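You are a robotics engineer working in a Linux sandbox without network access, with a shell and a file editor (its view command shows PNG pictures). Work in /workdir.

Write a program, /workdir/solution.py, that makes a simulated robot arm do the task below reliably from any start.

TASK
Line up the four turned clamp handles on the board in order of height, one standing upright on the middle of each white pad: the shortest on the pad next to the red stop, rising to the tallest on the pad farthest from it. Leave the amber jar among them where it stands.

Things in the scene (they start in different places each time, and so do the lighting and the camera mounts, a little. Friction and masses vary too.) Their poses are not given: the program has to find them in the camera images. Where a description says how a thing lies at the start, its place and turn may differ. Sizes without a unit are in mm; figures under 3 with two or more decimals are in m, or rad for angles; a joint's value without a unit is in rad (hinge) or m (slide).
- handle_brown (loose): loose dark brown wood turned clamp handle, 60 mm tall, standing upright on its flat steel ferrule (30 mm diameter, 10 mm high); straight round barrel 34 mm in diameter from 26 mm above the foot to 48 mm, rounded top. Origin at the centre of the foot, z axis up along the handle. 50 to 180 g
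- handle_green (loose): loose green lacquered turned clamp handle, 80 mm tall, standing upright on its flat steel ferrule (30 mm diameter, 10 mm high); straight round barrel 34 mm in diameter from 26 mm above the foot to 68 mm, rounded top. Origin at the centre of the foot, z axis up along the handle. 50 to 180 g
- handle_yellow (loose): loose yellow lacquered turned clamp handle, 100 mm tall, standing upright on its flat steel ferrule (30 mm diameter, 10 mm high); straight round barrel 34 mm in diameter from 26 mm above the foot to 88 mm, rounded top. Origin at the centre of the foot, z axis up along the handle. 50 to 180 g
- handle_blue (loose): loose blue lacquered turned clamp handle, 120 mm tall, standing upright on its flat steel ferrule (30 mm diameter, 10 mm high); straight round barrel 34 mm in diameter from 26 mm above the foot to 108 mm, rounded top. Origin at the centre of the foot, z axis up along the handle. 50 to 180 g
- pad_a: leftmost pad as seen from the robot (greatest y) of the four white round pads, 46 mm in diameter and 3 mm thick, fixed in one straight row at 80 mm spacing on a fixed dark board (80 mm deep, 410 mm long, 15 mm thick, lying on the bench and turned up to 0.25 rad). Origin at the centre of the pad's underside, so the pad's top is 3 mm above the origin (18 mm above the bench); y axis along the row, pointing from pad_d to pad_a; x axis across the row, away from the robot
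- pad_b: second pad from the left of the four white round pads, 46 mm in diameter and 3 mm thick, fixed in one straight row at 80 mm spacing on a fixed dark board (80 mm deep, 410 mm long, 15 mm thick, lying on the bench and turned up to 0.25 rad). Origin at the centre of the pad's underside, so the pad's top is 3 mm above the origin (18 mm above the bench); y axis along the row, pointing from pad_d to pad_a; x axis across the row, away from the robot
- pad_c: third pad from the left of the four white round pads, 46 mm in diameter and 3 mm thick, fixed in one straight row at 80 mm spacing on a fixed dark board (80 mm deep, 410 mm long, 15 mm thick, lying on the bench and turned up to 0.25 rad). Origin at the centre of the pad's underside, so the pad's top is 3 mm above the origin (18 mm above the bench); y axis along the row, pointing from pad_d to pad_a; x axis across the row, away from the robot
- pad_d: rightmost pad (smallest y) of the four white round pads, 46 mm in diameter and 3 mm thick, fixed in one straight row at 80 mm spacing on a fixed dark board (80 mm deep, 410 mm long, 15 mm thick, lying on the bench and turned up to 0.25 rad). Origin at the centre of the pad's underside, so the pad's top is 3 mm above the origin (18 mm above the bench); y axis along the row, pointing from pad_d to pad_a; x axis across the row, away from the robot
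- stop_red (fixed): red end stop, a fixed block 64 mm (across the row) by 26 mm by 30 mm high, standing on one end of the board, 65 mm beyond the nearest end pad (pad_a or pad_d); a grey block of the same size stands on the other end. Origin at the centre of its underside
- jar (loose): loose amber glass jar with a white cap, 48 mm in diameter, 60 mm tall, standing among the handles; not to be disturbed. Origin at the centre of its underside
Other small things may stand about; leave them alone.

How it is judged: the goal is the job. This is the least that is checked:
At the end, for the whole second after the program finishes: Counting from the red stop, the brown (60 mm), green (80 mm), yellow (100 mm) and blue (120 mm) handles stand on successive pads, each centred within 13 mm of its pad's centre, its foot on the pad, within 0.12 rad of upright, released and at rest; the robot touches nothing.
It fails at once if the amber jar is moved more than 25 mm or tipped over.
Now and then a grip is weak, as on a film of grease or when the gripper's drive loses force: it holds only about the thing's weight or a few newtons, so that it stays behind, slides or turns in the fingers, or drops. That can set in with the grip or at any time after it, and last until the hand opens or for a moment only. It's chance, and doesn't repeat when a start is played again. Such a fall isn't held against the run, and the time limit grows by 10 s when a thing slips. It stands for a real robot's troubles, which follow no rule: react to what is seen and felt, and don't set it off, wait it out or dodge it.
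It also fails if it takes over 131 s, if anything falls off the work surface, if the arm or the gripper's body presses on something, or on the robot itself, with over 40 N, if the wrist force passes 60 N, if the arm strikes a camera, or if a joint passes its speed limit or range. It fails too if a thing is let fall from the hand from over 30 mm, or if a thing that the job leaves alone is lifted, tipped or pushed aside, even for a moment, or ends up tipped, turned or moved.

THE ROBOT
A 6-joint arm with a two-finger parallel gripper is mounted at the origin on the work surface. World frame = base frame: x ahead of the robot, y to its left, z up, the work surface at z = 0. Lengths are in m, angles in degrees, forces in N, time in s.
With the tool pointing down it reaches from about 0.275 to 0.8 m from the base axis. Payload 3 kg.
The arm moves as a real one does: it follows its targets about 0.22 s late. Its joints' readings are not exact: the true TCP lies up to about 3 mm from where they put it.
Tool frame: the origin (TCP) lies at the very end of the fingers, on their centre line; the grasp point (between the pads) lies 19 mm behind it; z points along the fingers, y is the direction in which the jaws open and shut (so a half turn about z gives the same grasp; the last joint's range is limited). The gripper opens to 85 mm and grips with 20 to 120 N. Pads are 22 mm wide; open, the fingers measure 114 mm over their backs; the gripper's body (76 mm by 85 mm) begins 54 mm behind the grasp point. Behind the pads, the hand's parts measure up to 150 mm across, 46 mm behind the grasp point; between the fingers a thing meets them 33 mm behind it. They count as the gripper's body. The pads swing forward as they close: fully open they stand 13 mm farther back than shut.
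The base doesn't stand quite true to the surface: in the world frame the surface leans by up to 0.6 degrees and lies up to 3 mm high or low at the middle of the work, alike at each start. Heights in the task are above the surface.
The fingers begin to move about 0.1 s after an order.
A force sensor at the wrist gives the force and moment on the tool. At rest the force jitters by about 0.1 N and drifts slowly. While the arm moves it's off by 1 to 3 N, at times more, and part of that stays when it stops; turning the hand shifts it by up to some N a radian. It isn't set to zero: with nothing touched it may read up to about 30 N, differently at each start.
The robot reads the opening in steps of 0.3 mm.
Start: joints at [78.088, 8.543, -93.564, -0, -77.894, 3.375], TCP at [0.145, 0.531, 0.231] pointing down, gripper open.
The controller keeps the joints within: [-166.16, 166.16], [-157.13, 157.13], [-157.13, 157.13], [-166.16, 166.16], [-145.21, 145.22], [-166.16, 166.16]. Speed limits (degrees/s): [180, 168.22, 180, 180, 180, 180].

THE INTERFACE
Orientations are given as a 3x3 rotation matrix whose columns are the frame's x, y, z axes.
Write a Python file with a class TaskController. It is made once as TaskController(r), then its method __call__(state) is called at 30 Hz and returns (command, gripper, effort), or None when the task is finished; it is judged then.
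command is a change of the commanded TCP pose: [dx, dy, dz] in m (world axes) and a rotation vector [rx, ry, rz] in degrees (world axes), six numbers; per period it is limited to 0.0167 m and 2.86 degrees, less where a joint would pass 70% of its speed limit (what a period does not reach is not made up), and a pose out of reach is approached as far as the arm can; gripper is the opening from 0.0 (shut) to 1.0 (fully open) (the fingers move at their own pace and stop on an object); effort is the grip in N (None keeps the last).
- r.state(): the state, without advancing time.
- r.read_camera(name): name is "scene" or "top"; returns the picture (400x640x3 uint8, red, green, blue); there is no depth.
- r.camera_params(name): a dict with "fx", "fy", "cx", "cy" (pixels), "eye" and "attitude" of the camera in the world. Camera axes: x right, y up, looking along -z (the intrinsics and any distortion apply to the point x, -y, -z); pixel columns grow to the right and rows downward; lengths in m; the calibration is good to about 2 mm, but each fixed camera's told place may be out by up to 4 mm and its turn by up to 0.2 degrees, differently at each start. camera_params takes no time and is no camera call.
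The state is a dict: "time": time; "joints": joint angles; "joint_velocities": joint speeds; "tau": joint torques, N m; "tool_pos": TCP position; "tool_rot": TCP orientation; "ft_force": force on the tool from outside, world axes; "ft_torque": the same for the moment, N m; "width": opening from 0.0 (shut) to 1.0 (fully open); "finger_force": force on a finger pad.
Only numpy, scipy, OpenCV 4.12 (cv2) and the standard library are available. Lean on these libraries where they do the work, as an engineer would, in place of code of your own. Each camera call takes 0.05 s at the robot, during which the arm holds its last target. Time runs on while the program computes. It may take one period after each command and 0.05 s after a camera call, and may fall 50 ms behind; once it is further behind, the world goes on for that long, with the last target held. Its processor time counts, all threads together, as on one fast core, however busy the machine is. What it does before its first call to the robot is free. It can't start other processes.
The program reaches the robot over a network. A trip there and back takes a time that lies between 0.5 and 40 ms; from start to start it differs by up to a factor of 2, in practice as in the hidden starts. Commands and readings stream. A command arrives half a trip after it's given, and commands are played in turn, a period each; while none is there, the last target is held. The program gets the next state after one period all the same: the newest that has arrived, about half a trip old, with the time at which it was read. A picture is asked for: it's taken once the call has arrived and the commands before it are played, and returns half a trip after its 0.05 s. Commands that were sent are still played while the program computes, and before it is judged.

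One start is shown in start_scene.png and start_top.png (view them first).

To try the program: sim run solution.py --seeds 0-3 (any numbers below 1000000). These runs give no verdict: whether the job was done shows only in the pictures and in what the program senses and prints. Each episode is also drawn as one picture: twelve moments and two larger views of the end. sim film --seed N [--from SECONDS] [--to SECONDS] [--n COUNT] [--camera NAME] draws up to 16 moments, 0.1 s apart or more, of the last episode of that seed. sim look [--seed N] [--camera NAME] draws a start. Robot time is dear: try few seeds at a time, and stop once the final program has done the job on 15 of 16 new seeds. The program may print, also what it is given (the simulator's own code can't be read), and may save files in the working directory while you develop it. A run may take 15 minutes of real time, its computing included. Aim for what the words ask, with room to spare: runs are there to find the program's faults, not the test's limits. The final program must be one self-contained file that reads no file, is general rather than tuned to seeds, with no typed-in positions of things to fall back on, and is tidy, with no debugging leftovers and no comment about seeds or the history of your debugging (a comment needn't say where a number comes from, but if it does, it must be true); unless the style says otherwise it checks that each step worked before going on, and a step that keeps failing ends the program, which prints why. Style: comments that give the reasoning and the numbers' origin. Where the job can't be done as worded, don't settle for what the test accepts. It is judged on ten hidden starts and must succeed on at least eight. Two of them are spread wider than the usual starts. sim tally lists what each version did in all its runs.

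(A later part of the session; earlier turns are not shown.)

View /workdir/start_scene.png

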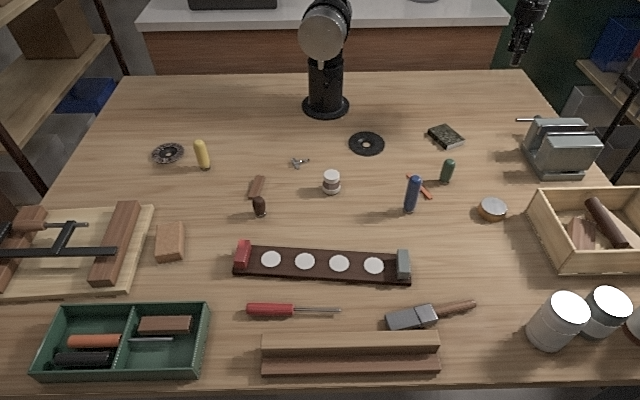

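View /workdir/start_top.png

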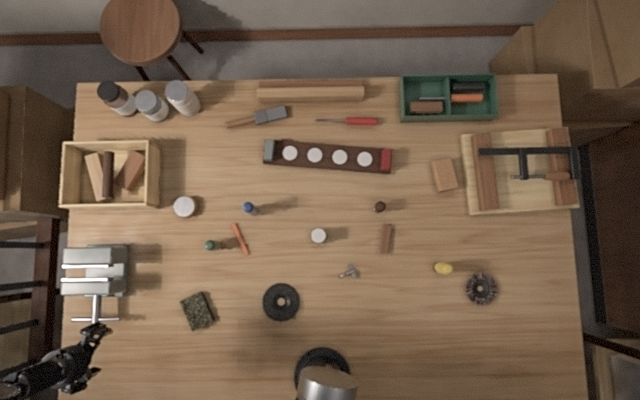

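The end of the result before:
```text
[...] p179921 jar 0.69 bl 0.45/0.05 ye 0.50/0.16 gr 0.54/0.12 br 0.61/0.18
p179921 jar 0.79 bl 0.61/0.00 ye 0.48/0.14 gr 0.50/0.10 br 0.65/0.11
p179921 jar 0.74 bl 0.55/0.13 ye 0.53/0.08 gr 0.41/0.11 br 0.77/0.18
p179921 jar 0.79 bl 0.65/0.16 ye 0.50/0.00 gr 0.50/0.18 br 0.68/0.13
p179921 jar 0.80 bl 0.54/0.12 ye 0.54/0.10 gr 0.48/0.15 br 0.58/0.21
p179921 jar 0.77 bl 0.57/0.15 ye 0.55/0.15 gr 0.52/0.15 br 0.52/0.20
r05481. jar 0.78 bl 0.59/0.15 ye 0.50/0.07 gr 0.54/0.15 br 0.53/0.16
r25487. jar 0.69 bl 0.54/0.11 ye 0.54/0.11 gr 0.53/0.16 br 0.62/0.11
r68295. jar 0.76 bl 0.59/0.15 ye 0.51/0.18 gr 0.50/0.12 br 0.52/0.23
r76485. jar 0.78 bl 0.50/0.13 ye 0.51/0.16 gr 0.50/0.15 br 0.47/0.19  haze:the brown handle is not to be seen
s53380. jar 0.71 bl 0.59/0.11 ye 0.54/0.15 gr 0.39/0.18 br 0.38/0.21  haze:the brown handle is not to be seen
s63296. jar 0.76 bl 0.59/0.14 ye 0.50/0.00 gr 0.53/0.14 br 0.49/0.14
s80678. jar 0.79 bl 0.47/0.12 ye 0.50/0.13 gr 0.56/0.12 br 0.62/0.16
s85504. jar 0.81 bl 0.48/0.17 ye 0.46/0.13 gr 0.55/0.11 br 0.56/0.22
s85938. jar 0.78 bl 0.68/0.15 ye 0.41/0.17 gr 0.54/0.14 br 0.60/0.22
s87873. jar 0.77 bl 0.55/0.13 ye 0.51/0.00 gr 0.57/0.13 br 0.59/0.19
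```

```bash
cd /workdir && wc -l solution.py && sed -n 1,520p solution.py
```

```bash
cd /workdir && sed -n 520,1100p solution.py
```

```bash
cd /workdir && cat t17.py; cat dev_tail.py; sim tally
```

```text
1173 solution.py
"""Stand four clamp handles on the board's pads, in order of height from the red stop.

The program runs one loop: look with both cameras, take a handle that is not yet right,
put it on its pad, look again.  Whatever happened in between (a handle stayed behind, fell
over, landed off centre) shows in the next look and is dealt with from there.

Lengths are in m and angles in rad unless said otherwise.  The sizes of the things and of
the hand are those of the task sheet; the other numbers are explained where they stand.
"""
from dataclasses import dataclass

import cv2
import numpy as np
from scipy.spatial.transform import Rotation

cv2.setNumThreads(1)  # the time of all threads is charged, so more of them gain nothing

UP = np.array([0.0, 0.0, 1.0])

HEIGHTS = {"brown": 0.060, "green": 0.080, "yellow": 0.100, "blue": 0.120}  # in the order wanted
RADIUS, BARREL_START, DOME = 0.017, 0.026, 0.012
FERRULE_RADIUS, FERRULE_HEIGHT = 0.015, 0.010
PAD_RADIUS, PAD_TOP = 0.023, 0.018
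PAD_OFFSETS = 0.080 * np.array([-1.5, -0.5, 0.5, 1.5])
BOARD_HALF = np.array([0.040, 0.205])
STOP_OFFSET, STOP_TOP = 0.185, 0.045
JAR_RADIUS, JAR_HEIGHT = 0.024, 0.060


class Failure(Exception):
    """The job cannot go on; the message says why."""


def ramp(value, zero, one):
    """A soft threshold: 0 at `zero`, 1 at `one`."""
    return np.clip((value - zero) / (one - zero), 0, 1)


def unit(v):
    return v / (np.linalg.norm(v, axis=-1, keepdims=True) + 1e-12)


def heading(angle):
    """Level unit vector(s) at `angle` from the x axis."""
    return np.stack([np.cos(angle), np.sin(angle), np.zeros_like(angle)], axis=-1)


def bearing(v):
    return np.arctan2(v[..., 1], v[..., 0])


def lattice(*axes):
    """All combinations of the given values, one per row."""
    return np.stack(np.meshgrid(*axes, indexing="ij"), axis=-1).reshape(-1, len(axes))


def within_reach(points, margin=0.0):
    distance = np.linalg.norm(points[..., :2], axis=-1)
    return (distance > 0.275 - margin) & (distance < 0.8 + margin)


@dataclass
class Thing:
    """A handle or the jar."""
    name: str
    foot: np.ndarray
    axis: np.ndarray    # unit vector from the foot to the top
    score: float = 0.0  # how well the pictures bear this pose out

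    @property
    def height(self):
        return HEIGHTS.get(self.name, JAR_HEIGHT)

    @property
    def radius(self):
        return RADIUS if self.name in HEIGHTS else JAR_RADIUS

    @property
    def upright(self):
        return self.axis[2] > 0.9

    @property
    def middle(self):
        return self.at(self.height / 2)

    def at(self, distance):
        return self.foot + np.multiply.outer(distance, self.axis)


@dataclass
class Board:
    centre: np.ndarray  # on the bench, under the middle of the row
    row: np.ndarray     # unit vector along the row, away from the red stop

    @property
    def across(self):
        return np.cross(self.row, UP)

    def pad(self, name):
        """Middle of the top of the pad on which a handle belongs."""
        return self.centre + self.row * PAD_OFFSETS[list(HEIGHTS).index(name)] + UP * PAD_TOP

    def floor(self, points, margin=0.0):
        """Height of what a thing at these places would rest on: bench, or board with pads."""
        local = (points - self.centre) @ np.column_stack([self.across, self.row])
        return PAD_TOP * np.all(np.abs(local) < BOARD_HALF + margin, axis=-1)


# ------------------------------------------------------------------------------ seeing

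# Plan views (rows along x, columns along y) cover the arm's reach in front of the base.
# Their cells are a little finer than the cameras' pixels, which span about 3 mm.
CELL, PLAN_CORNER, PLAN_SHAPE = 0.002, np.array([0.10, -0.65]), (375, 650)


def plan_places(cells):
    """Points on the bench for (row, column) cells of a plan."""
    return np.column_stack([PLAN_CORNER + CELL * cells, np.zeros(len(cells))])


def sample(image, pixels):
    """Interpolate an image at an (n, m, 2) array of pixel positions."""
    return cv2.remap(image, pixels.astype(np.float32), None, cv2.INTER_LINEAR)


def as_pairs(numbers):
    return np.stack([numbers.real, numbers.imag], axis=-1)


def weighted_mean(values, weights):
    """Per row, the weighted mean and the mean weight."""
    return (values * weights).sum(axis=1) / (weights.sum(axis=1) + 1e-6), weights.mean(axis=1)


def pooled(scores):
    """Mean of the cameras' (score, weight) pairs; less than one whole view counts for less."""
    values, weights = np.moveaxis(np.array(list(scores)), 1, 0)
    return (values * weights).sum(axis=0) / np.maximum(weights.sum(axis=0), 1)


def near_best(options, merit, band):
    """Mean of the options within `band` of the best; on a flat, noisy peak that is steadier."""
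    return np.average(options, axis=0, weights=ramp(merit, merit.max() - band, merit.max()))


class Camera:
    """A fixed pinhole camera and its latest picture.

    The picture is kept as `tone`: per channel, the log of its ratio to the bare bench's
    colour at that place.  That takes out the light's strength and colour, and a shadow
    then lowers all three channels about alike.
    """

    def __init__(self, params):
        intrinsics = np.array([[params["fx"], 0, params["cx"]], [0, params["fy"], params["cy"]], [0, 0, 1]])
        self.matrix = intrinsics @ np.diag([1, -1, -1]) @ np.transpose(params["attitude"])
        self.focal = params["fx"]
        self.eye = np.array(params["eye"], float)
        self.bench = self.tone = None
        self.empty = None  # tone of the scene without the handles, once that is known

    def take(self, pictures):
        picture = np.mean(pictures, axis=0, dtype=np.float32)
        if self.bench is None:
            # A median over 84 pixels (about 250 mm) sees past anything in the work area.
            small = cv2.resize(pictures[0], None, fx=0.25, fy=0.25, interpolation=cv2.INTER_AREA)
            self.bench = cv2.resize(cv2.medianBlur(small, 21), picture.shape[1::-1]).astype(np.float32)
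        self.tone = cv2.log((picture + 4) / (self.bench + 4))  # the 4 tames the noise in the blacks

    def project(self, points):
        """Pixel positions of world points, and the pixels per metre there."""
        q = (points - self.eye) @ self.matrix.T
        return q[..., :2] / q[..., 2:], self.focal / q[..., 2]

    def plan(self, image, z):
        """The image redrawn as a plan of the level plane at height z."""
        to_plane = np.column_stack([[0, CELL, 0], [CELL, 0, 0], np.append(PLAN_CORNER, z) - self.eye])
        return cv2.warpPerspective(image, self.matrix @ to_plane, PLAN_SHAPE[::-1],
                                   flags=cv2.WARP_INVERSE_MAP | cv2.INTER_LINEAR)

    def discs(self, image, radius, z):
        """Plan of the image's mean on a disc at height z, less that on the 8 mm ring around it."""
        reach = round((radius + 0.008) / CELL)
        distance = CELL * np.hypot(*np.mgrid[-reach:reach + 1, -reach:reach + 1])
        disc = ramp(distance, radius + CELL / 2, radius - CELL / 2)
        ring = (1 - disc) * (distance <= reach * CELL)
        return cv2.filter2D(self.plan(image, z), -1, disc / disc.sum() - ring / ring.sum())

    def blot(self, image, things, boxes=()):
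        """Set the image to 0 where it shows these things (a fifth wider, for blur) and boxes."""
        for thing in things:
            ends, scale = self.project(thing.at([0.008, thing.height - 0.8 * thing.radius]))
            cv2.line(image, *np.rint(ends).astype(int).tolist(), 0, round(2.4 * thing.radius * scale[1]))
        for corners in boxes:
            cv2.fillConvexPoly(image, cv2.convexHull(np.rint(self.project(corners)[0]).astype(np.int32)), 0)
        return image


def colour_map(tone, name, no_shadow=0.0):
    """How well each pixel suits a handle's colour, from 0 to 1.

    The limits lie wide around tones measured on the handles.  Glare can wash the blue out
    to nearly brown, so colour only proposes and the outline decides.  Brown is much like
    a shadow on the bench; where it is known to be `no_shadow` it may be lighter.
    """
    r, g, b = cv2.split(tone)
    if name == "blue":
        return ramp(b - g, 0.06, 0.16) * ramp(r, -0.15, -0.35)
    if name == "green":
        return ramp(g - r, 0.05, 0.14) * ramp(b - g, 0.20, 0.10) * ramp(r, -0.1, -0.3) * ramp(g, -1.2, -0.9)
    if name == "yellow":
        return ramp(g - b, 0.04, 0.12) * ramp(r - g, 0.26, 0.16)
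    return (ramp(g - 0.3 * no_shadow, -0.35, -0.65) * ramp(g - r, 0.10, 0.0) * ramp(r - g, 0.5, 0.35)
            * ramp(b - g, 0.22, 0.14))


class View:
    """One camera's latest picture, made ready for judging many poses of one handle at once."""

    # Brightness and two hues.  On an outline hue counts three times as much: shadows have little.
    EDGE_CHANNELS = np.array([[1 / 3, 1 / 3, 1 / 3], [3, -3, 0], [0, 3, -3]])

    def __init__(self, camera, name, others, boxes=()):
        self.camera, self.height = camera, HEIGHTS[name]
        # Edges are not taken from the log, which would shift them toward their dark side.
        ratio = cv2.exp(camera.tone)
        self.edges = [cv2.transform(ratio, self.EDGE_CHANNELS)]
        self.visible = camera.blot(np.ones(ratio.shape[:2], np.float32), others, boxes)
        if camera.empty is None:
            self.colour, self.telling = colour_map(camera.tone, name), self.visible
            return
        # What was there without the handles is no handle, nor is its edge a handle's edge.
        self.edges.append(cv2.transform(ratio - cv2.exp(camera.empty), self.EDGE_CHANNELS))
        r, g, b = cv2.split(camera.tone - camera.empty)
        new_hue = ramp(cv2.magnitude(r - g, b - g), 0.04, 0.10)
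        new = np.maximum(new_hue, ramp(g, -0.1, -0.3)) if name == "brown" else new_hue
        self.colour = colour_map(camera.tone, name, new_hue) * new
        # Where the background has the handle's colour (the board is brown), colour tells nothing.
        self.telling = self.visible * ramp(cv2.blur(colour_map(camera.empty, name, 1.0), (3, 3)), 0.6, 0.2)
        r, _, b = cv2.split(camera.tone)
        self.steel = ramp(b - r, 0.08, 0.22) * ramp(r, -0.5, -0.2) * new_hue  # grey and bright

    def section(self, feet, axes, distance, radius, depth, normals):
        """Where the picture of a round part of the handle reaches farthest along each normal.

        The part lies `distance` up the axis.  It is a flat ring, or with a `depth` a spheroid;
        either way its picture is an ellipse.  Pixels and directions are complex numbers, and
        the normals are given with the real axis toward the handle's top.
        """
        centre = feet + axes * distance
        (pixel, scale), (ahead, _) = self.camera.project(centre), self.camera.project(centre + 0.001 * axes)
        upward = np.exp(1j * bearing(ahead - pixel))[:, None]
        end_on = np.sum(unit(centre - self.camera.eye) * axes, axis=1)[:, None] ** 2
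        length_squared = radius ** 2 * end_on + depth ** 2 * (1 - end_on)
        reach = ((length_squared * normals.real + 1j * radius ** 2 * normals.imag)
                 / np.sqrt(length_squared * normals.real ** 2 + radius ** 2 * normals.imag ** 2 + 1e-12))
        return (pixel @ [1, 1j])[:, None] + upward * reach * scale[:, None], upward * normals

    def outline(self, feet, axes, count, ferrule):
        """Points and outward normals of the outline: `count` on each end and on each side."""
        arc = np.exp(1j * np.linspace(-1.2, 1.2, count))
        flanks, shoulder = np.array([1j, -1j]), self.height - DOME
        dome, dome_normals = self.section(feet, axes, shoulder, RADIUS, DOME, arc)
        high, side_normals = self.section(feet, axes, shoulder, RADIUS, 0, flanks)
        low, _ = self.section(feet, axes, BARREL_START, RADIUS, 0, flanks)
        end, end_normals = self.section(feet, axes, BARREL_START, RADIUS, DOME, -arc)
        if ferrule:  # seen from above it may be hidden under the barrel
            rim, _ = self.section(feet, axes, 0, FERRULE_RADIUS, 0, -arc)
            end = np.where(((rim - end) / end_normals).real > 0, rim, end)
        return (np.hstack([dome, *np.linspace(low, high, count), end]),
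                np.hstack([dome_normals, np.tile(side_normals, count), end_normals]))

    def fill_score(self, feet, axes, count=3):
        """Colour half a radius (2.7 pixels) inside the wood's outline less that as far outside."""
        points, normals = self.outline(feet, axes, count, ferrule=False)
        (inside, weight), (outside, _) = (
            weighted_mean(sample(self.colour, pixels), sample(self.telling, pixels))
            for pixels in (as_pairs(points - 2.7 * normals), as_pairs(points + 2.7 * normals)))
        return inside - outside, weight

    def edge_score(self, feet, axes):
        """Contrast over two pixels across the outline; its root, lest one strong edge outvote the rest.

        The lacquer mirrors the background at the very rim, so the edge is sought a little inside.
        """
        points, normals = self.outline(feet, axes, 9, ferrule=True)
        inner, outer = as_pairs(points - 1.25 * normals), as_pairs(points + 0.75 * normals)
        steps = [np.linalg.norm(sample(image, inner) - sample(image, outer), axis=2) for image in self.edges]
        return weighted_mean(np.sqrt(np.min(steps, axis=0)), sample(self.visible, outer))

    def ferrule_score(self, feet, axes):
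        """How much more steel shows on the foot end of a lying handle than beyond its top end."""
        along, sideways = lattice([0.002, 0.005, 0.008], [-0.006, 0, 0.006]).T[..., None]
        spots = feet[:, None] + along * axes[:, None] + sideways * np.cross(axes, UP)[:, None] + FERRULE_RADIUS * UP
        foot, top = self.camera.project(spots)[0], self.camera.project(spots + self.height * axes[:, None])[0]
        return weighted_mean(sample(self.steel, foot) - sample(self.steel, top), sample(self.visible, foot))

    def bareness(self, middle, axis):
        """How much more the hue at a lying handle's foot end differs from the barrel's than at its top.

        The median is taken over bands across the handle, which a small highlight does not sway.
        """
        toward = unit(np.cross(axis, np.cross(self.camera.eye - middle, axis)))
        around = np.linspace(-0.75, 0.75, 7)[:, None]
        band = middle + FERRULE_RADIUS * (np.cos(around) * toward + np.sin(around) * np.cross(axis, toward))
        ends = self.height / 2 - np.array([0.004, 0.006, 0.008])
        foot, barrel, top = (
            sample(self.camera.tone, self.camera.project(band + along[:, None, None] * axis)[0]) @ self.EDGE_CHANNELS[1:].T
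            for along in (-ends, np.array([-0.01, 0.0, 0.01]), ends))
        foot, top = (np.median(np.linalg.norm(end - barrel.mean(axis=0), axis=2)) for end in (foot, top))
        return foot - top


def find_row(camera):
    """Centre (x, y) and turn of the row of four pads, as one camera sees it."""
    discs = camera.discs(camera.tone[..., 2], PAD_RADIUS, PAD_TOP)  # white stands out most in blue

    def contrasts(poses):
        row = heading(poses[:, 2] + np.pi / 2)[:, None, :2]
        pads = poses[:, None, :2] + PAD_OFFSETS[:, None] * row
        return sample(discs, ((pads - PLAN_CORNER) / CELL)[..., ::-1])

    # Try each clear disc as the row's first pad, over twice the board's 0.25 rad of turn.
    # White on the dark board gives a contrast of about 1.
    peaks = plan_places(np.argwhere((discs == cv2.dilate(discs, np.ones((15, 15)))) & (discs > 0.4)))
    turns = np.linspace(-0.5, 0.5, 101)
    shifts = np.outer(turns, UP) - PAD_OFFSETS[0] * heading(turns + np.pi / 2)
    poses = (peaks[within_reach(peaks, 0.05), None] + shifts).reshape(-1, 3)
    weakest = contrasts(poses).min(axis=1) if len(poses) else np.zeros(1)
    if weakest.max() < 0.4:
        raise Failure("the row of four white pads is not to be seen")
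    steps = np.linspace(-1, 1, 13)
    poses = poses[weakest.argmax()] + lattice(0.003 * steps, 0.003 * steps, 0.02 * steps)
    total = contrasts(poses).mean(axis=1)
    return near_best(poses, total, 0.08 * total.max())


class Scene:
    """What the two cameras know: the board, the jar, the handles and the clutter."""

    # Scores of handles: above SURE no other pose is looked for, below POSSIBLE it is no handle.
    SURE, POSSIBLE = 0.45, 0.18

    def __init__(self, top, front):
        self.top = top
        self.cameras = top, front
        self.board = self.find_board()
        self.jar = self.find_jar()
        self.handles = {}
        for name in reversed(HEIGHTS):  # the tall ones first, as they can hide the short ones
            handle = max(self.candidates(name, moved=False), key=lambda h: h.score, default=None)
            if handle is None or handle.score < self.POSSIBLE:
                raise Failure(f"the {name} handle is not to be seen")
            self.handles[name] = handle
        for camera in self.cameras:
            camera.empty = camera.blot(camera.tone.copy(), self.handles.values())
        self.room = self.map_room()
        self.felt = []  # places at which a finger may have come down on something unseen

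    def others(self, name):
        return [self.jar] + [handle for handle in self.handles.values() if handle.name != name]

    def views(self, name):
        return [View(camera, name, self.others(name)) for camera in self.cameras]

    def find_board(self):
        # The cameras' errors set their views of the row up to about 10 mm apart.  The mean
        # is the better guess, and each camera is shifted to agree with it.
        seen = np.array([find_row(camera) for camera in self.cameras])
        if np.linalg.norm(seen[0, :2] - seen[1, :2]) > 0.03:
            raise Failure("the cameras disagree on where the board is")
        x, y, turn = seen.mean(axis=0)
        for camera, pose in zip(self.cameras, seen):
            camera.eye[:2] += (x, y) - pose[:2]
        centre, row = np.array([x, y, 0]), heading(turn + np.pi / 2)
        stops = centre + UP * STOP_TOP + np.outer([-1, 1], row * STOP_OFFSET)
        strips = stops[:, None] + np.outer(np.linspace(-0.02, 0.02, 9), np.cross(row, UP))
        tone = np.mean([sample(camera.tone, camera.project(strips)[0]) for camera in self.cameras], axis=(0, 2))
        redness = tone[:, 0] - tone[:, 1]
        if abs(redness[0] - redness[1]) < 0.25:
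            raise Failure("cannot tell the red stop from the grey one")
        return Board(centre, row if redness[0] > redness[1] else -row)

    def find_jar(self):
        """The jar's cap is the one white disc off the board that both cameras see 60 mm up."""
        discs = []
        for camera in self.cameras:
            r, _, b = cv2.split(camera.tone)
            white = ramp(b - r, 0.1, 0.3) * ramp(b, -0.1, 0.15)
            discs.append(camera.discs(white, JAR_RADIUS - 0.001, JAR_HEIGHT))
        # The top view counts double: from the front a handle may hide part of the cap.
        both = (2 * discs[0] + discs[1]) / 3
        cells = np.argwhere(both > 0.35)  # half of what the cap scores
        places = plan_places(cells)
        scores = both[tuple(cells.T)] * (self.board.floor(places) == 0) * within_reach(places)
        if not scores.any():
            raise Failure("the jar is not to be seen")
        return Thing("jar", places[scores.argmax()], UP, scores.max())

    def map_room(self):
        """Plan of the distance to the nearest thing that is not bare bench, the handles aside."""
        r, g, b = cv2.split(self.top.plan(cv2.blur(self.top.empty, (3, 3)), 0.005))
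        # Grain and soft shadows stay within these limits; a hard shadow passes for a thing.
        bare = (np.abs(r - g) < 0.06) & (np.abs(b - g) < 0.09) & (g > -0.45) & (g < 0.25)
        # A block of wood may have the bench's colour, but it shows by its edges.
        bare &= cv2.morphologyEx(g, cv2.MORPH_GRADIENT, np.ones((5, 5))) < 0.2
        return CELL * cv2.distanceTransform(cv2.medianBlur(bare.astype(np.uint8), 5), cv2.DIST_L2, 5)

    def room_at(self, points):
        cells = np.rint((points[..., :2] - PLAN_CORNER) / CELL).astype(int)
        cells = np.clip(cells, 0, np.array(PLAN_SHAPE) - 1)
        return self.room[cells[..., 0], cells[..., 1]]

    def rest_poses(self, name, poses, lying):
        """Feet and axes of a handle at rest, from rows of (x, y, direction) of the wood's middle."""
        middle = poses * [1, 1, 0]
        middle[:, 2] = self.board.floor(middle)
        if not lying:
            return middle, np.tile(UP, (len(poses), 1))
        # An end that is over the board rests on it; with its middle there the whole handle does.
        axes, height = heading(poses[:, 2]), HEIGHTS[name]
        feet = middle + UP * RADIUS - axes * (height + FERRULE_HEIGHT) / 2
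        foot_lift, top_lift = (np.maximum(self.board.floor(feet + axes * along) - middle[:, 2], 0)
                               for along in (0.004, height - DOME))
        return feet + np.outer(foot_lift, UP), unit(axes + np.outer((top_lift - foot_lift) / height, UP))

    def fit(self, name, views, pose, lying):
        """Slide an outline from a rough pose onto the pictures' edges, and score the result."""
        steps = np.linspace(-1, 1, 7)
        for span in 0.0075, 0.003:
            turns = steps * 3 * span / HEIGHTS[name] if lying else [0]
            poses = pose + lattice(steps * span, steps * span, turns)
            feet, axes = self.rest_poses(name, poses, lying)
            edge = pooled(view.edge_score(feet, axes) for view in views)
            fill = pooled(view.fill_score(feet, axes) for view in views)
            steel = pooled(view.ferrule_score(feet, axes) for view in views) if lying else 0
            merit = edge + 0.2 * fill + 0.1 * steel  # the fill tells the outline from a shadow's edge
            pose = near_best(poses, merit, 0.03)
        feet, axes = self.rest_poses(name, pose[None], lying)
        # Lying is the rarer case and has more ways to fit by chance, so it is marked down.
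        score = fill * (0.8 * edge + 0.3 * steel if lying else edge)
        return Thing(name, feet[0], axes[0], score[merit.argmax()])

    def right_way_round(self, handle, views):
        """The lying handle or its reverse.  Their scores can mislead: a highlight passes for steel."""
        middle = handle.at((handle.height + FERRULE_HEIGHT) / 2)
        reverse = self.fit(handle.name, views, np.append(middle[:2], bearing(-handle.axis)), lying=True)
        lead = handle.score - reverse.score
        if np.linalg.norm(handle.middle - reverse.middle) < 0.004:  # else they mean different ends
            lead += np.mean([view.bareness((handle.middle + reverse.middle) / 2, handle.axis) for view in views])
        return handle if lead > 0 else reverse

    def candidates(self, name, moved):
        """Likely poses of a handle anywhere on the bench; one that has been moved may be lying."""
        views, found = self.views(name), []
        for lying in (False, True) if moved else (False,):
            # Only places with the right colour in the top view are worth trying, one every 4 mm.
            plan = self.top.plan(views[0].colour * views[0].telling, RADIUS if lying else HEIGHTS[name] - RADIUS)
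            places = plan_places(2 * np.argwhere(cv2.blur(plan, (9, 9))[::2, ::2] > 0.3))
            places = places[within_reach(places, 0.05) & (moved | (self.board.floor(places) == 0))]
            if not len(places):
                continue
            turns = np.arange(0, np.pi, np.pi / 12) if lying else [0]
            poses = (places[:, None] + np.outer(turns, UP)).reshape(-1, 3)
            parts = np.array_split(poses, 1 + len(poses) // 30000)  # cv2.remap takes up to 32766 rows
            fill = np.concatenate([pooled(view.fill_score(*self.rest_poses(name, part, lying)) for view in views)
                                   for part in parts])
            for _ in range(3):
                pose = poses[fill.argmax()]
                found += [self.fit(name, views, pose + UP * flip, lying) for flip in ([0, np.pi] if lying else [0])]
                fill[np.linalg.norm(poses[:, :2] - pose[:2], axis=1) < 0.02] = -1
        return found

    def update(self):
        """Find the handles in the latest pictures; return the names of those not to be seen."""
        doubtful = []
        for name, expected in list(self.handles.items()):
            seen = self.fit(name, self.views(name), expected.foot * [1, 1, 0], lying=False)
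            if expected.upright and seen.score > self.SURE and np.linalg.norm(seen.foot - expected.foot) < 0.008:
                self.handles[name] = seen
            else:
                doubtful.append((self.handles.pop(name), seen))
        missing = []
        for expected, seen in doubtful:
            best = max([seen, *self.candidates(seen.name, moved=True)], key=lambda handle: handle.score)
            if best.score < self.POSSIBLE:
                best = expected
                missing.append(best.name)
            elif not best.upright:
                best = self.right_way_round(best, self.views(best.name))
            self.handles[best.name] = best
        return missing

    def held(self, expected, pose):
        """The handle in the hand, if the pictures show that it has turned there; else None.

        Between flat pads it can only turn about the jaws' axis and slide along itself.  Only
        the end that sticks out of the hand is judged, so the scores are small.
        """
        rot = rotations(pose)
        hand = pose[:3] + hand_corners(2 * RADIUS) @ rot.T
        views = [View(camera, expected.name, [], hand) for camera in self.cameras]
        pivot = pose[:3] - rot[:, 2] * GRASP_BACK / 2

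        def turned(moves):
            turn = Rotation.from_rotvec(np.outer(moves[:, 0], rot[:, 1]))
            axes = turn.apply(expected.axis)
            return pivot + turn.apply(expected.foot - pivot) - moves[:, 1:2] * axes + moves[:, 2:] * rot[:, 1], axes

        # The third move, along the jaws' axis, only takes up the error between cameras and arm.
        moves = lattice(np.radians(np.arange(-90, 91, 3)), np.arange(-0.012, SLIDE, 0.004), [-0.003, 0, 0.003])
        score = (pooled(view.edge_score(*turned(moves)) for view in views)
                 * pooled(view.fill_score(*turned(moves), count=7) for view in views))
        # The tallest handle stays up if set down within 14 degrees; half of that is let pass.
        straight = score[np.abs(moves[:, 0]) < np.radians(7)].max()
        self.dbg = straight, score.max(), np.degrees(moves[score.argmax(), 0]), moves[score.argmax(), 1:]
        if score.max() < max(0.05, 1.15 * straight):
            return None
        feet, axes = turned(near_best(moves, score, 0.1 * score.max())[None] * [1, 1, 0])
        return Thing(expected.name, feet[0], axes[0], score.max())
```

```text
        return Thing(expected.name, feet[0], axes[0], score.max())


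# ---------------------------------------------------------------------------- planning

# A pose of the hand is (x, y, z, yaw, tilt): pointing down with its x axis at `yaw`, then
# tipped about the jaws' axis so that it leans toward that heading.  The jaws stay level.
# Yaw is never wrapped, so that it tells where the last joint stands.

# Where the arm waits during a look: drawn in and swung left, clear of both cameras' views.
PARK = np.array([0.15, 0.32, 0.22, 1.1, 0.0])
TRAVEL_HEIGHT = 0.18     # empty fingers clear the tallest handle on its pad (138 mm) by 40 mm
GRASP_BACK = 0.019       # from the fingers' end to the grasp point
GRASP_DEPTH = 0.022      # from a handle's top to the grasp point, 11 mm short of the palm
FINGER_HALF_WIDTH = 0.011
FULL_OPENING = 0.085
RELEASE_OPENING = 0.056  # 11 mm free on either side of a handle
SLIDE = 0.028            # how far a handle can slide down before its barrel leaves the fingers


def rotations(poses):
    turn = Rotation.from_euler("ZY", poses[..., 3:].reshape(-1, 2)).as_matrix()
    return (turn * [1, -1, -1]).reshape(poses.shape[:-1] + (3, 3))


def at_height(pose, height):
    return np.array([*pose[:2], height, *pose[3:]])


def aloft(pose):
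    return at_height(pose, max(pose[2], TRAVEL_HEIGHT))


def swing(start, end):
    """A path that goes round the base, as the arm does, and so never cuts in close to it."""
    path = np.linspace(*([np.hypot(*pose[:2]), bearing(pose), *pose[2:]] for pose in (start, end)), 24)
    path[:, :2] = path[:, :1] * heading(path[:, 1])[:, :2]
    return path


def reachable(poses):
    """Whether the arm takes these poses well inside its joints' ranges.

    The links' sizes and the joints' senses were fitted to logged joint angles and TCP poses.
    """
    shoulder, upper, fore, tool, shoulder_side, wrist_side = 0.283, 0.3768, 0.5043, 0.3186, 0.0181, 0.0504
    rot = rotations(poses)
    pointing = rot[..., 2]
    wrist = poses[..., :3] - tool * pointing
    wrist_axis = unit(np.cross(UP, wrist))
    for _ in range(3):  # the wrist's sideways offset depends on the solution, but only weakly
        x, y, z = np.moveaxis(wrist + wrist_side * wrist_axis - UP * shoulder, -1, 0)
        out = np.hypot(x, y)
        turn = np.arctan2(y, x) - np.arctan2(shoulder_side, out)
        elbow = np.arccos(np.clip((out ** 2 + z ** 2 - upper ** 2 - fore ** 2) / (2 * upper * fore), -1, 1))
        pitch = np.arctan2(out, z) - np.arctan2(fore * np.sin(elbow), upper + fore * np.cos(elbow)) + elbow
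        forearm = heading(turn) * np.sin(pitch)[..., None] + UP * np.cos(pitch)[..., None]
        wrist_axis = unit(np.cross(forearm, pointing))
    bend = np.arccos(np.clip(np.sum(forearm * pointing, axis=-1), -1, 1))
    roll = np.arccos(np.clip(np.sum(wrist_axis * heading(turn + np.pi / 2), axis=-1), -1, 1))
    spin = np.arctan2(-np.sum(wrist_axis * rot[..., 0], axis=-1), -np.sum(wrist_axis * rot[..., 1], axis=-1))
    spin += 2 * np.pi * np.round((turn - poses[..., 3] - spin) / (2 * np.pi))
    elbow, bend, roll, spin = np.degrees([elbow, bend, roll, spin])
    # The lower limits keep off the singular poses (straight elbow, straight wrist) and the base.
    return ((elbow > 20) & (elbow < 150) & (bend > 25) & (bend < 138) & (roll < 110)
            & (np.abs(spin) < 155) & (out > 0.26))


def stand_back(opening):
    """How far the fingers end behind the TCP: 13 mm when fully open, on an arc."""
    return 0.013 * (opening / FULL_OPENING) ** 2


def hand_boxes(opening):
    """The hand as boxes in the tool frame: rows of (half x, half y, least z, greatest z).

    They are the fingers, their flaring links, the knuckles, the body and the wrist.  The
    links' size and the wrist's are estimates from the pictures.
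    """
    backs = opening / 2 + 0.015
    return np.array([[FINGER_HALF_WIDTH, backs, -0.040, -stand_back(opening)],
                     [0.018, (backs + 0.075) / 2, -0.056, -0.040],
                     [0.020, 0.075, -0.100, -0.056],
                     [0.043, 0.043, -0.240, -0.073],
                     [0.060, 0.110, -0.380, -0.240]])


def hand_corners(opening):
    """Per box, its corners and two more points on each edge along the jaws' axis."""
    return np.array([lattice([-x, x], [-y, -0.7 * y, 0.7 * y, y], [low, high])
                     for x, y, low, high in hand_boxes(opening)])


def spheres_of(thing):
    """Rows of (x, y, z, radius) that cover a thing; 2 mm more radius fills in between them."""
    along = np.linspace(0.010, thing.height - 0.013, round(thing.height / 0.016))
    return np.column_stack([thing.at(along), np.full(len(along), thing.radius + 0.002)])


def shortfall(gap, wanted):
    """A cost that is 0 where the gap is as wide as wanted and 1 where it has closed."""
    return np.maximum(1 - gap / wanted, 0) ** 2


def in_hand(handle, pose):
    """The handle as seen from the tool frame."""
    return Thing(handle.name, (handle.foot - pose[:3]) @ rotations(pose), handle.axis @ rotations(pose))


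def in_world(load, pose):
    return Thing(load.name, pose[:3] + rotations(pose) @ load.foot, rotations(pose) @ load.axis)


@dataclass
class Grasp:
    pose: np.ndarray
    opening: float
    gap: float
    cost: float


@dataclass
class Plan:
    handle: Thing
    grasp: Grasp
    carry: np.ndarray  # poses from above the grasp to above the put
    put: np.ndarray    # pose in which the handle should touch down
    gap: float         # the least clearance on the way

    @property
    def load(self):
        return in_hand(self.handle, self.grasp.pose)

    @property
    def result(self):
        return in_world(self.load, self.put)


class Planner:
    """Chooses how to grasp one handle, where to put it and which way to carry it."""

    LEAST_GAP, GOOD_GAP = 0.003, 0.020  # the good one is twice the worst error of position

    def __init__(self, scene, handle):
        self.scene, self.board, self.handle = scene, scene.board, handle
        stops = lattice([-0.02, 0, 0.02], [-STOP_OFFSET, STOP_OFFSET], [STOP_TOP - 0.013])  # 3 spheres each
        stops = self.board.centre + stops @ [self.board.across, self.board.row, UP]
        self.obstacles = np.vstack([np.column_stack([stops, np.full(len(stops), 0.018)])]
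                                   + [spheres_of(thing) for thing in scene.others(handle.name)]
                                   + [np.append(place, 0.0) for place in scene.felt])

    def hand_gap(self, poses, opening):
        """Least distance from the hand to the jar, the other handles and the stops."""
        x, y, z = np.moveaxis((self.obstacles[:, :3] - poses[..., None, :3]) @ rotations(poses), -1, 0)
        gaps = [np.sqrt(np.maximum(np.abs(x) - half_x, 0) ** 2 + np.maximum(np.abs(y) - half_y, 0) ** 2
                        + (z - np.clip(z, low, high)) ** 2)
                for half_x, half_y, low, high in hand_boxes(opening)]
        return np.min(gaps - self.obstacles[:, 3], axis=(0, -1))

    def load_gap(self, points):
        """Least distance from a handle, given as points on its axis, to the same things."""
        distance = np.linalg.norm(points[..., None, :] - self.obstacles[:, :3], axis=-1)
        return np.min(distance - self.obstacles[:, 3], axis=(-1, -2)) - RADIUS

    def rate(self, poses, opening):
        """Cost (infinite if unusable) and clearance of poses in which to grasp or to let go."""
        corners = poses[:, None, :3] + hand_corners(opening).reshape(-1, 3) @ rotations(poses).transpose(0, 2, 1)
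        height = corners[..., 2]
        above_floor = np.min(height - self.board.floor(corners, margin=0.003), axis=1)
        # The clutter's height is not known: most is flat, a little is as tall as the handles.
        risk = np.interp(height, [0.010, 0.020, 0.045, 0.150], [2.0, 0.6, 0.05, 0.0])
        risk *= self.board.floor(corners, margin=0.02) == 0
        clutter = np.max(risk * shortfall(self.scene.room_at(corners), 0.012), axis=1)
        gap = self.hand_gap(poses, opening)
        usable = (gap > self.LEAST_GAP) & (above_floor > 0.001) & reachable(poses)
        return np.where(usable, 2 * shortfall(gap, self.GOOD_GAP) + clutter, np.inf), gap

    def best_grasps(self, poses, bias):
        """The three best usable grasps among these poses, with `bias` added to their cost."""
        options = []
        # The wider opening forgives 16 mm of error, the narrower one fits tight places.
        for opening, penalty in (0.066, 0.0), (0.050, 0.3):
            cost, gap = self.rate(poses, opening)
            cost += bias + penalty + 0.01 * np.abs(poses[:, 3] - PARK[3])
            options += [Grasp(poses[i], opening, gap[i], cost[i]) for i in np.flatnonzero(cost < np.inf)]
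        options.sort(key=lambda grasp: grasp.cost)
        return [grasp for grasp in options[:8] if reachable(swing(PARK, aloft(grasp.pose))).all()][:3]

    def upright_grasps(self):
        tcp = self.handle.at(self.handle.height - GRASP_DEPTH - GRASP_BACK)
        yaws = bearing(tcp) + np.radians(np.arange(-130, 131, 10))
        # Jaws across the row need no turn on the way, and they take up the cameras' larger error.
        bias = 0.1 * (heading(yaws) @ self.board.across) ** 2
        return self.best_grasps(lattice(*tcp[:, None], yaws, [0.0]), bias)

    def lying_grasps(self, tilts, from_top, depths):
        """Grasps that lean toward a lying handle's top, most wanted values first in each list.

        The pads cross the handle's axis `from_top` from its top end, and their lowest
        corners reach `depths` below that axis.
        """
        options = lattice(np.radians(tilts), from_top, depths, range(-2, 3))
        tilt, back, depth, half_turns = options.T
        drop = depth - FINGER_HALF_WIDTH * np.sin(np.abs(tilt))
        tcp = self.handle.at(self.handle.height - back - drop * np.tan(tilt)) - np.outer(drop, UP)
        poses = np.column_stack([tcp, bearing(self.handle.axis) + half_turns * np.pi, tilt * (-1) ** half_turns])
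        return self.best_grasps(poses, np.abs(options - options[0]) @ [1, 10, 50, 0])

    def free_spots(self):
        """Up to four places of bare bench with room around them, in the middle of the arm's reach."""
        spots = lattice(np.arange(0.36, 0.70, 0.02), np.arange(-0.34, 0.35, 0.02), [0.0])
        room = np.minimum(self.scene.room_at(spots), self.load_gap(spots[:, None] + UP * RADIUS) + RADIUS)
        cost = 2 * shortfall(room, 0.10) + np.linalg.norm(spots - self.handle.middle, axis=1)
        cost[(room < 0.04) | (self.board.floor(spots, margin=0.04) > 0)] = np.inf
        chosen = []
        while len(chosen) < 4 and cost.min() < np.inf:
            chosen.append(spots[cost.argmin()])
            cost[np.linalg.norm(spots - chosen[-1], axis=1) < 0.08] = np.inf
        return chosen

    def puts(self, load, pose, goal):
        """Usable (pose, gap) pairs, best first, that bring a handle held in `pose` to `goal`."""
        if self.load_gap(goal.at([RADIUS, goal.height - RADIUS])) < self.LEAST_GAP:
            return []
        axis = rotations(pose) @ load.axis
        lean = np.arctan2(axis @ heading(pose[3]), axis[2])  # the handle's, in the sense of the hand's tilt
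        if goal.upright:  # any yaw will do
            turns, tilt = np.radians(np.arange(-180, 181, 10)), pose[4] - lean
        else:
            turns = bearing(goal.axis) - bearing(axis) + 2 * np.pi * np.array([-1, 0, 1])
            tilt = pose[4] - lean + np.sign(lean) * np.pi / 2
        puts = lattice([0], [0], [0], pose[3] + turns, [tilt])
        puts[:, :3] = goal.foot - rotations(puts) @ load.foot
        cost, gap = self.rate(puts, RELEASE_OPENING)
        cost += 0.05 * np.abs(turns)
        return [(puts[i], gap[i]) for i in np.argsort(cost)[:4]
                if cost[i] < np.inf and reachable(swing(aloft(puts[i]), PARK)).all()]

    def carry(self, load, grasp, put):
        """The best of many curved, level paths of the handle's foot: (poses, gap) or None.

        Low paths that go around things are preferred: should the grip fail, the handle then
        falls a short way and onto nothing.  Even after a full slide the lowest level clears
        the pads, the next the jar and the stops, and the highest everything.
        """
        start, end = in_world(load, grasp).foot, in_world(load, put).foot
        t = np.linspace(0, 1, 21)[:, None]
        options = lattice([0.5, 0.1, 0.9], np.arange(-0.24, 0.25, 0.06), [0.055, 0.105, 0.185])
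        share, bulge, level = options.T[:, :, None, None]
        pull = start + share * (end - start) + bulge * unit(np.cross(UP, end - start))
        feet = (1 - t) ** 2 * start + 2 * t * (1 - t) * pull + t ** 2 * end
        turning = np.linspace(grasp, put, len(t))
        rot = rotations(turning)
        axes = rot @ load.axis
        feet[..., 2] = level[..., 0] + RADIUS * np.linalg.norm(axes[:, :2], axis=1)
        paths = np.tile(turning, (len(options), 1, 1))
        paths[..., :3] = feet - rot @ load.foot
        along = np.linspace(RADIUS - SLIDE, load.height - RADIUS, 6)[:, None]
        gaps = np.minimum(self.hand_gap(paths, 2 * RADIUS), self.load_gap(feet[:, :, None] + along * axes[:, None]))
        length = np.linalg.norm(np.diff(feet, axis=1), axis=-1).sum(axis=1)
        cost = length + 4 * options[:, 2] + 3 * shortfall(gaps, 2 * self.GOOD_GAP).mean(axis=1)
        cost += shortfall(gaps.min(axis=1), self.GOOD_GAP)
        # Things of unknown height stand at the bench's sides: don't swing out toward them.
        inside = np.abs(feet[..., 1]) < max(abs(start[1]), abs(end[1]), 0.3) + 0.01
        cost[~np.all((gaps > self.LEAST_GAP) & inside & reachable(paths), axis=1)] = np.inf
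        best = cost.argmin()
        return (paths[best], gaps[best].min()) if cost[best] < np.inf else None

    def first_plan(self, grasps, goals):
        """The first combination of a goal and a grasp that can be carried out, or None."""
        for goal in goals if grasps else ():
            for grasp in grasps:
                load = in_hand(self.handle, grasp.pose)
                for put, gap in self.puts(load, grasp.pose, goal)[:2]:
                    if carry := self.carry(load, grasp.pose, put):
                        return Plan(self.handle, grasp, carry[0], put, min(grasp.gap, gap, carry[1]))
        return None

    def standing_grasps(self):
        """Grasps that can stand a lying handle up.

        Leaning 45 degrees toward its top, the hand leans as far the other way once the handle
        is upright, and so stays off the floor both times.  It grips the barrel as near the
        middle as the palm allows.
        """
        return self.lying_grasps([45, 30], [min(self.handle.height / 2 - 0.007, 0.040)], [RADIUS - 0.001])

    def lying_goals(self):
        """Poses on free bench from which the handle could be stood up."""
        name, height = self.handle.name, self.handle.height
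        for spot in self.free_spots():
            for axis in heading(bearing(spot) + np.radians([90, -90, 60, -60])):  # the arm leans best sideways
                goal = Thing(name, spot + UP * RADIUS - axis * height / 2, axis)
                if (self.scene.room_at(goal.at(np.linspace(0, height, 5))).min() > 0.03
                        and Planner(self.scene, goal).standing_grasps()):
                    yield goal

    def plan(self):
        """The next move of the handle, or None if there is no safe one."""
        handle = self.handle
        on_pad = Thing(handle.name, self.board.pad(handle.name), UP)
        if handle.upright:
            return self.first_plan(self.upright_grasps(), [on_pad])
        # A fallen handle goes straight to its pad if it can, or else is stood on the bench.
        on_bench = [Thing(handle.name, spot, UP) for spot in self.free_spots()]
        direct = self.first_plan(self.standing_grasps(), [on_pad, *on_bench])
        if direct and direct.grasp.cost < 1:
            return direct
        # Where the hand has no room to lean, the handle is first laid in a better place.  The
        # shallow grasp is for one that lies against something, so that a finger cannot go down.
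        from_top = handle.height / 2 + np.array([0, -0.25, 0.25]) * (handle.height - 0.020)
        detour = self.first_plan(self.lying_grasps([0, 20, -20], from_top, [RADIUS - 0.001, 0.0]), self.lying_goals())
        return min(filter(None, [direct, detour]), key=lambda plan: plan.grasp.cost, default=None)


# ------------------------------------------------------------------------------ moving

PERIOD = 1 / 30
LAG = 0.25         # s for which the arm is still on its way after the last command
GRIP = 60.0        # N; over 30 times the heaviest handle's weight
FREE_SPEED = 0.45  # m/s; the controller allows 0.5
CARRY_SPEED = 0.2  # m/s; about the speed at which the tallest handle, if dropped, topples
TURN_SPEED = 1.2   # rad/s; the controller allows 1.5
BUMP_FORCE = 12.0  # N; well over the sensor's errors in motion, well under the 40 N limit
TOUCH_FORCE = 4.0  # N; over the 3 N that the sensor may be off by in slow motion


class Mishap(Exception):
    """A step went wrong in a way that another try may put right."""


class Arm:
    """Motions and grips.  Each is a generator that yields one command per period.

    Poses are in the cameras' frame, which is `offset` away from the joints' own.
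    """

    def __init__(self, state):
        self.state = state
        self.pose = np.array([*state["tool_pos"], bearing(state["tool_rot"][:, 0]), 0.0])  # as commanded
        self.offset = np.zeros(3)
        self.opening = FULL_OPENING
        self.holding = False
        self.faltered = False  # whether the present grip has been weak at any time
        self.usual_force = np.array(state["ft_force"])

    @property
    def width(self):
        return self.state["width"] * FULL_OPENING

    def sense(self, state):
        self.state = state
        # The force sensor's zero shifts as the hand turns, so it is tracked over half a second.
        self.usual_force += (state["ft_force"] - self.usual_force) * PERIOD / 0.5
        self.faltered |= state["finger_force"] < 0.75 * GRIP  # a sound grip reads within 5 % of its order

    def shift_frame(self, change):
        self.offset[:2] += change
        self.pose = self.pose + [*change, 0, 0, 0]

    def step(self, pose):
        turn = Rotation.from_matrix(rotations(pose) @ rotations(self.pose).T).as_rotvec(degrees=True)
        shift = pose[:3] - self.pose[:3]
        self.pose = pose
        yield np.concatenate([shift, turn])
        if self.holding and self.width < RADIUS:
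            self.holding = False
            raise Mishap("it slipped out of the fingers")

    def wait(self, seconds):
        for _ in range(round(seconds / PERIOD)):
            yield from self.step(self.pose)

    def follow(self, path, speed, ease=0.4, guarded=True):
        """Run along the poses of a path, taking `ease` seconds to speed up and to slow down."""
        path = np.vstack([self.pose, path])
        legs = np.diff(path, axis=0)
        times = np.maximum(np.linalg.norm(legs[:, :3], axis=1) / speed,
                           np.linalg.norm(legs[:, 3:], axis=1) / TURN_SPEED)
        times = np.append(0, np.cumsum(times))
        pace = np.convolve(np.ones(int(times[-1] / PERIOD) + 1), np.hanning(round(ease / PERIOD) + 2)[1:-1])
        for time in times[-1] * np.cumsum(pace) / pace.sum():
            yield from self.step(np.array([np.interp(time, times, column) for column in path.T]))
            if guarded and np.linalg.norm(self.state["ft_force"] - self.usual_force) > BUMP_FORCE:
                yield from self.stop()
                raise Mishap("the hand bumped into something")

    def stop(self):
        """Call the target, which runs ahead of the arm, back to where the arm is."""
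        error = self.state["tool_pos"] + self.offset - self.pose[:3]
        count = int(np.linalg.norm(error) / (FREE_SPEED * PERIOD)) + 1
        for _ in range(count):
            yield from self.step(self.pose + [*error / count, 0, 0])

    def settle(self):
        """Wait for the arm to come to rest, then make up whatever the controller has left out."""
        for _ in range(4):
            yield from self.wait(LAG)
            for _ in range(30):
                if np.abs(self.state["joint_velocities"]).max() < 1.0:
                    break
                yield from self.wait(PERIOD)
            shift = self.pose[:3] - self.offset - self.state["tool_pos"]
            turn = Rotation.from_matrix(rotations(self.pose) @ self.state["tool_rot"].T).as_rotvec(degrees=True)
            if np.linalg.norm(shift) < 0.003 and np.linalg.norm(turn) < 0.7:  # at rest it is off by up to 2 mm
                return
            for _ in range(10):
                yield np.concatenate([shift, turn]) / 10
        raise Failure("the arm does not reach the pose it is sent to")

    def rise(self, height, speed=0.3):
        """Go straight up to at least `height`.  The way is free, and leaving a contact is no bump."""
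        yield from self.follow(at_height(self.pose, max(height, self.pose[2])), speed, guarded=False)

    def lower(self, height, speed, creep=0.0):
        """From rest, go straight down to `height`; stop and return True on touching something.

        The last `creep` of the way goes at 10 mm/s: the arm is stiff, and was measured to meet
        a hard thing with 1.5 to 2.5 N for each mm/s.
        """
        free, lag = self.state["ft_force"][2], LAG
        while lag > 0:
            left = self.pose[2] - height
            lag -= PERIOD * (left < 1e-6)
            drop = np.clip(left, 0, (speed if left > creep else 0.010) * PERIOD)
            yield from self.step(at_height(self.pose, self.pose[2] - drop))
            if self.state["ft_force"][2] - free > TOUCH_FORCE:
                yield from self.stop()
                return True
        return False

    def grip(self):
        """Close on a handle.  A grip that comes out weak is let go and taken anew."""
        opening = self.opening
        for _ in range(3):
            self.opening = 0.0
            yield from self.wait(0.6)  # 0.1 s to start, 0.25 s to close, the rest to settle
            self.faltered = False
            yield from self.wait(0.1)
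            on_barrel = abs(self.width - 2 * RADIUS) < 0.006
            if on_barrel and not self.faltered:
                self.holding = True
                return
            yield from self.release(opening)
            if not on_barrel:
                raise Mishap("the fingers did not close on its barrel")
            print("the grip is weak: taking it anew")
        raise Mishap("the grip stays weak")

    def release(self, opening):
        self.holding, self.opening = False, opening
        for _ in range(45):
            yield from self.wait(PERIOD)
            if self.width > opening - 0.003:
                return
        raise Failure("the fingers do not open")

    def set_down(self, height):
        """Lower the held handle, due to touch down with the TCP at `height`, and let it go."""
        # It may have slid down in the fingers, so all of that stretch is felt for.
        if self.pose[2] > height + SLIDE + 0.012:
            yield from self.follow(at_height(self.pose, height + SLIDE + 0.009), 0.15)
        yield from self.settle()
        # Touch-down was measured within 4 mm of the due height.  A weak grip may feel none, as
        # the handle is pushed up in the fingers, but 8 mm past that height it is down anyway.
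        yield from self.lower(height - 0.008, 0.018, creep=0.012)
        yield from self.wait(0.15)
        yield from self.release(RELEASE_OPENING)


# ----------------------------------------------------------------------------- the job

class TaskController:
    CENTRED = 0.007  # of the 13 mm allowed, the rest is left for the error of the measurement
    TRIES = 6        # per handle; more would not fit in the time

    def __init__(self, r):
        self.robot = r
        self.cameras = {name: Camera(r.camera_params(name)) for name in ("top", "scene")}
        self.arm = Arm(r.state())
        self.scene = None
        self.offset_variance = np.eye(2) * 0.004 ** 2  # the cameras' and the joints' errors together
        self.steps = self.run()

    def __call__(self, state):
        self.arm.sense(state)
        try:
            return next(self.steps), self.arm.opening / FULL_OPENING, GRIP
        except StopIteration:
            print("done: the four handles stand on their pads in order")
        except (Failure, Mishap) as trouble:
            print(f"giving up: {trouble}")
        return None

    def run(self):
        yield from self.park()
        self.take_pictures()
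        self.scene = Scene(*self.cameras.values())
        tries = dict.fromkeys(HEIGHTS, 0)
        while pending := [handle for handle in self.scene.handles.values() if not self.is_right(handle)]:
            plan = self.choose(pending)
            name = plan.handle.name
            tries[name] += 1
            if tries[name] > self.TRIES:
                raise Failure(f"the {name} handle is still not right after {self.TRIES} tries")
            sound = False
            try:
                yield from self.pick(plan)
                sound = yield from self.place(plan)
                self.scene.handles[name] = plan.result
            except Mishap as mishap:
                if self.arm.holding:
                    raise Failure(f"cannot put the {name} handle down: {mishap}") from None
                print(f"the {name} handle: {mishap}")
            yield from self.park()
            yield from self.look()
            seen = self.scene.handles[name]
            print(f"{self.arm.state['time']:.0f} s: the {name} handle {'stands' if seen.upright else 'lies'} "
                  f"{1000 * self.distance_to_pad(seen):.1f} mm from its pad's centre")
            if sound:
                self.learn_offset(plan, seen)

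    def distance_to_pad(self, handle):
        return np.linalg.norm((handle.foot - self.scene.board.pad(handle.name))[:2])

    def is_right(self, handle):
        return handle.upright and self.distance_to_pad(handle) < self.CENTRED

    def choose(self, pending):
        """The first plan with fair clearance, or else the roomiest.

        Fallen handles come first, as they may lie in the way.  Then the tall ones, which
        makes room for the hand to go down to the short ones.
        """
        plans = []
        for handle in sorted(pending, key=lambda h: (h.upright, -h.height)):
            if plan := Planner(self.scene, handle).plan():
                if plan.gap > Planner.GOOD_GAP / 2:
                    return plan
                plans.append(plan)
        if not plans:
            raise Failure("no safe way to move " + " or ".join(f"the {h.name} handle" for h in pending))
        return max(plans, key=lambda plan: plan.gap)

    def take_pictures(self):
        for name, camera in self.cameras.items():
            camera.take([self.robot.read_camera(name) for _ in range(2)])  # two, against noise

    def look(self):
        """Find all the handles, and give one that is still rolling a few seconds to stop."""
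        for _ in range(6):
            before = dict(self.scene.handles)
            self.take_pictures()
            missing = self.scene.update()
            if not missing and all(handle.upright or np.linalg.norm(handle.middle - before[name].middle) < 0.003
                                   for name, handle in self.scene.handles.items()):
                return
            yield from self.arm.wait(0.3)
        if missing:
            raise Failure(f"the {missing[0]} handle is not to be seen")

    def park(self):
        yield from self.arm.rise(TRAVEL_HEIGHT)
        self.arm.opening = RELEASE_OPENING
        yield from self.arm.follow(swing(self.arm.pose, PARK), FREE_SPEED)

    def pick(self, plan):
        arm, handle, pose = self.arm, plan.handle, plan.grasp.pose
        arm.opening = plan.grasp.opening
        yield from arm.follow(swing(arm.pose, aloft(pose)), FREE_SPEED)
        # Come to rest with the fingers 10 mm over the handle, so that they go down past it on line.
        top = handle.at(handle.height)[2] + (0 if handle.upright else RADIUS)
        yield from arm.follow(at_height(pose, top + 0.010 + FINGER_HALF_WIDTH * abs(np.sin(pose[4]))), 0.25)
        yield from arm.settle()
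        if not handle.upright:
            yield from self.feel_for_floor(plan)
        elif (yield from arm.lower(pose[2], 0.06)):
            raise Mishap("the fingers met something on the way down")
        yield from arm.grip()

    def feel_for_floor(self, plan):
```

```text
from solution import *
import pickle,glob,sys
from multiprocessing import Pool
def load(f):
    d=pickle.load(open(f,'rb'))
    return ({n:d[n][0] for n in('top','scene')},{n:d[n][1][:2] for n in('top','scene')}) if isinstance(d,dict) else (d[2],d[1][0][1])
def look(par,ims,fn):
    cams=[Camera(par[n]) for n in('top','scene')]
    for c,n in zip(cams,('top','scene')): c.take([fn(i) for i in ims[n]])
    return Scene(*cams)
rng=np.random.default_rng(0);u8=lambda a:np.clip(a+rng.normal(0,1.5,a.shape),0,255).astype(np.uint8)
FN={'dark':lambda i:u8(i*.55),'bright':lambda i:u8(i*1.35),'cool':lambda i:u8(i*[.88,1,1.18]),'warm':lambda i:u8(i*[1.1,1,.8]),'haze':lambda i:u8(i*.8+32),'grey':lambda i:u8(i*.7+.3*i.mean(2,keepdims=True))}
def run(f):
    try: par,ims=load(f)
    except Exception: return None
    s=look(par,ims,lambda i:i);out=f[5:12]+' jar %.2f'%s.jar.score
    for c in s.cameras:c.empty=None
    for n,h in s.handles.items(): out+=' %s %.2f/%.2f'%(n[:2],h.score,max([x.score for x in s.candidates(n,False) if np.linalg.norm(x.foot-h.foot)>.02],default=0))
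    for k,fn in FN.items():
        try:
            t=look(par,ims,fn);e={n:np.linalg.norm(t.handles[n].foot-h.foot) for n,h in s.handles.items()};e['jar']=np.linalg.norm(t.jar.foot-s.jar.foot)-.003;e['pad']=np.linalg.norm(t.board.pad('brown')-s.board.pad('brown'))
            bad={n:round(v*1e3) for n,v in e.items() if v>.004}
            if bad: out+=f'  {k}:{bad}'
        except Failure as e: out+=f'  {k}:{e}'
    return out
fs=[f for f in sorted(glob.glob('data/[prs]*.pkl'))]
seen={};
for f in fs:
    try: seen.setdefault(round(load(f)[0]['top']['eye'][0],6),f)
    except Exception: pass
print('\n'.join(filter(None,Pool(4).map(run,list(seen.values())))))


import pickle, time
_Base = TaskController
class TaskController(_Base):
    def __init__(s, r):
        s.log=[];s.pics=[];s.held=[];super().__init__(r)
    def take_pictures(s):
        ims={n:[s.robot.read_camera(n) for _ in range(2)] for n in s.cameras}
        rec=(s.arm.state['time'],{n:[((v[0].astype(np.uint16)+v[1]+1)//2).astype(np.uint8)] for n,v in ims.items()},None if s.scene is None else {n:(h.foot,h.axis) for n,h in s.scene.handles.items()})
        if s.arm.holding: h=in_world(s.plan.load,s.arm.pose);s.held.append((rec,h.name,h.foot,h.axis,s.arm.pose))
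        elif len(s.pics)<28: s.pics.append(rec)
        for n,c in s.cameras.items(): c.take(ims[n])
    def straighten(s,plan):
        r=yield from super().straighten(plan);print('    held',s.scene.dbg);return r
    def choose(s,p):
        print('  t%.1f'%s.arm.state['time'],[(n[:2],round(float(h.score),2))+(() if h.upright else (h.middle.round(3).tolist(),round(np.degrees(bearing(h.axis))))) for n,h in s.scene.handles.items()])
        s.plan=pl=super().choose(p)
        print('     plan',pl.handle.name,'gap %.0f'%(pl.gap*1e3),pl.grasp.opening,pl.grasp.pose[:3].round(3),np.degrees(pl.grasp.pose[3:]).round(),np.degrees(pl.put[3:]).round(),'lift %.0f'%(1e3*(pl.carry[0,2]-pl.grasp.pose[2])),'to',pl.result.foot.round(3),pl.result.upright)
        return pl
    def __call__(s, st):
        s.log.append((st,s.arm.pose.copy(),s.arm.holding,s.arm.opening))
        try: c=super().__call__(st)
        except Exception:
            import traceback;traceback.print_exc();c=None
        if c is None or st['time']>129:
            par={n:s.robot.camera_params(n) for n in s.cameras};c=None
            f='data/s%05d.pkl'%(abs(par['top']['eye'][0])*1e7%1e5);print(f)
            pickle.dump((s.log,s.pics,par),open(f,'wb'));pickle.dump(s.held,open(f+'.held','wb'))
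        return c
version 1, probe.py: 12 runs, on seeds 0-11; peak wrist force 0 N, highest fall 0 mm, largest shift of a thing to be left alone 0 mm
version 2, e1.py: 1 runs, on seeds 0; peak wrist force 23 N, highest fall 0 mm, largest shift of a thing to be left alone 0 mm
version 3, dev.py: 4 runs, on seeds 0-3; peak wrist force 35 N, highest fall 0 mm, largest shift of a thing to be left alone 0 mm
version 4, top.py: 4 runs, on seeds 4-7; peak wrist force 25 N, highest fall 6 mm, largest shift of a thing to be left alone 0 mm
version 5, dev_a.py: 8 runs, on seeds 8-15; peak wrist force 22 N, highest fall 0 mm, largest shift of a thing to be left alone 0 mm
version 6, top.py: 4 runs, on seeds 16-19; peak wrist force 62 N, highest fall 71 mm, largest shift of a thing to be left alone 51 mm
version 7, top.py: 4 runs, on seeds 16-17,20-21; peak wrist force 36 N, highest fall 43 mm, largest shift of a thing to be left alone 76 mm
The program as it stands hasn't run.
```

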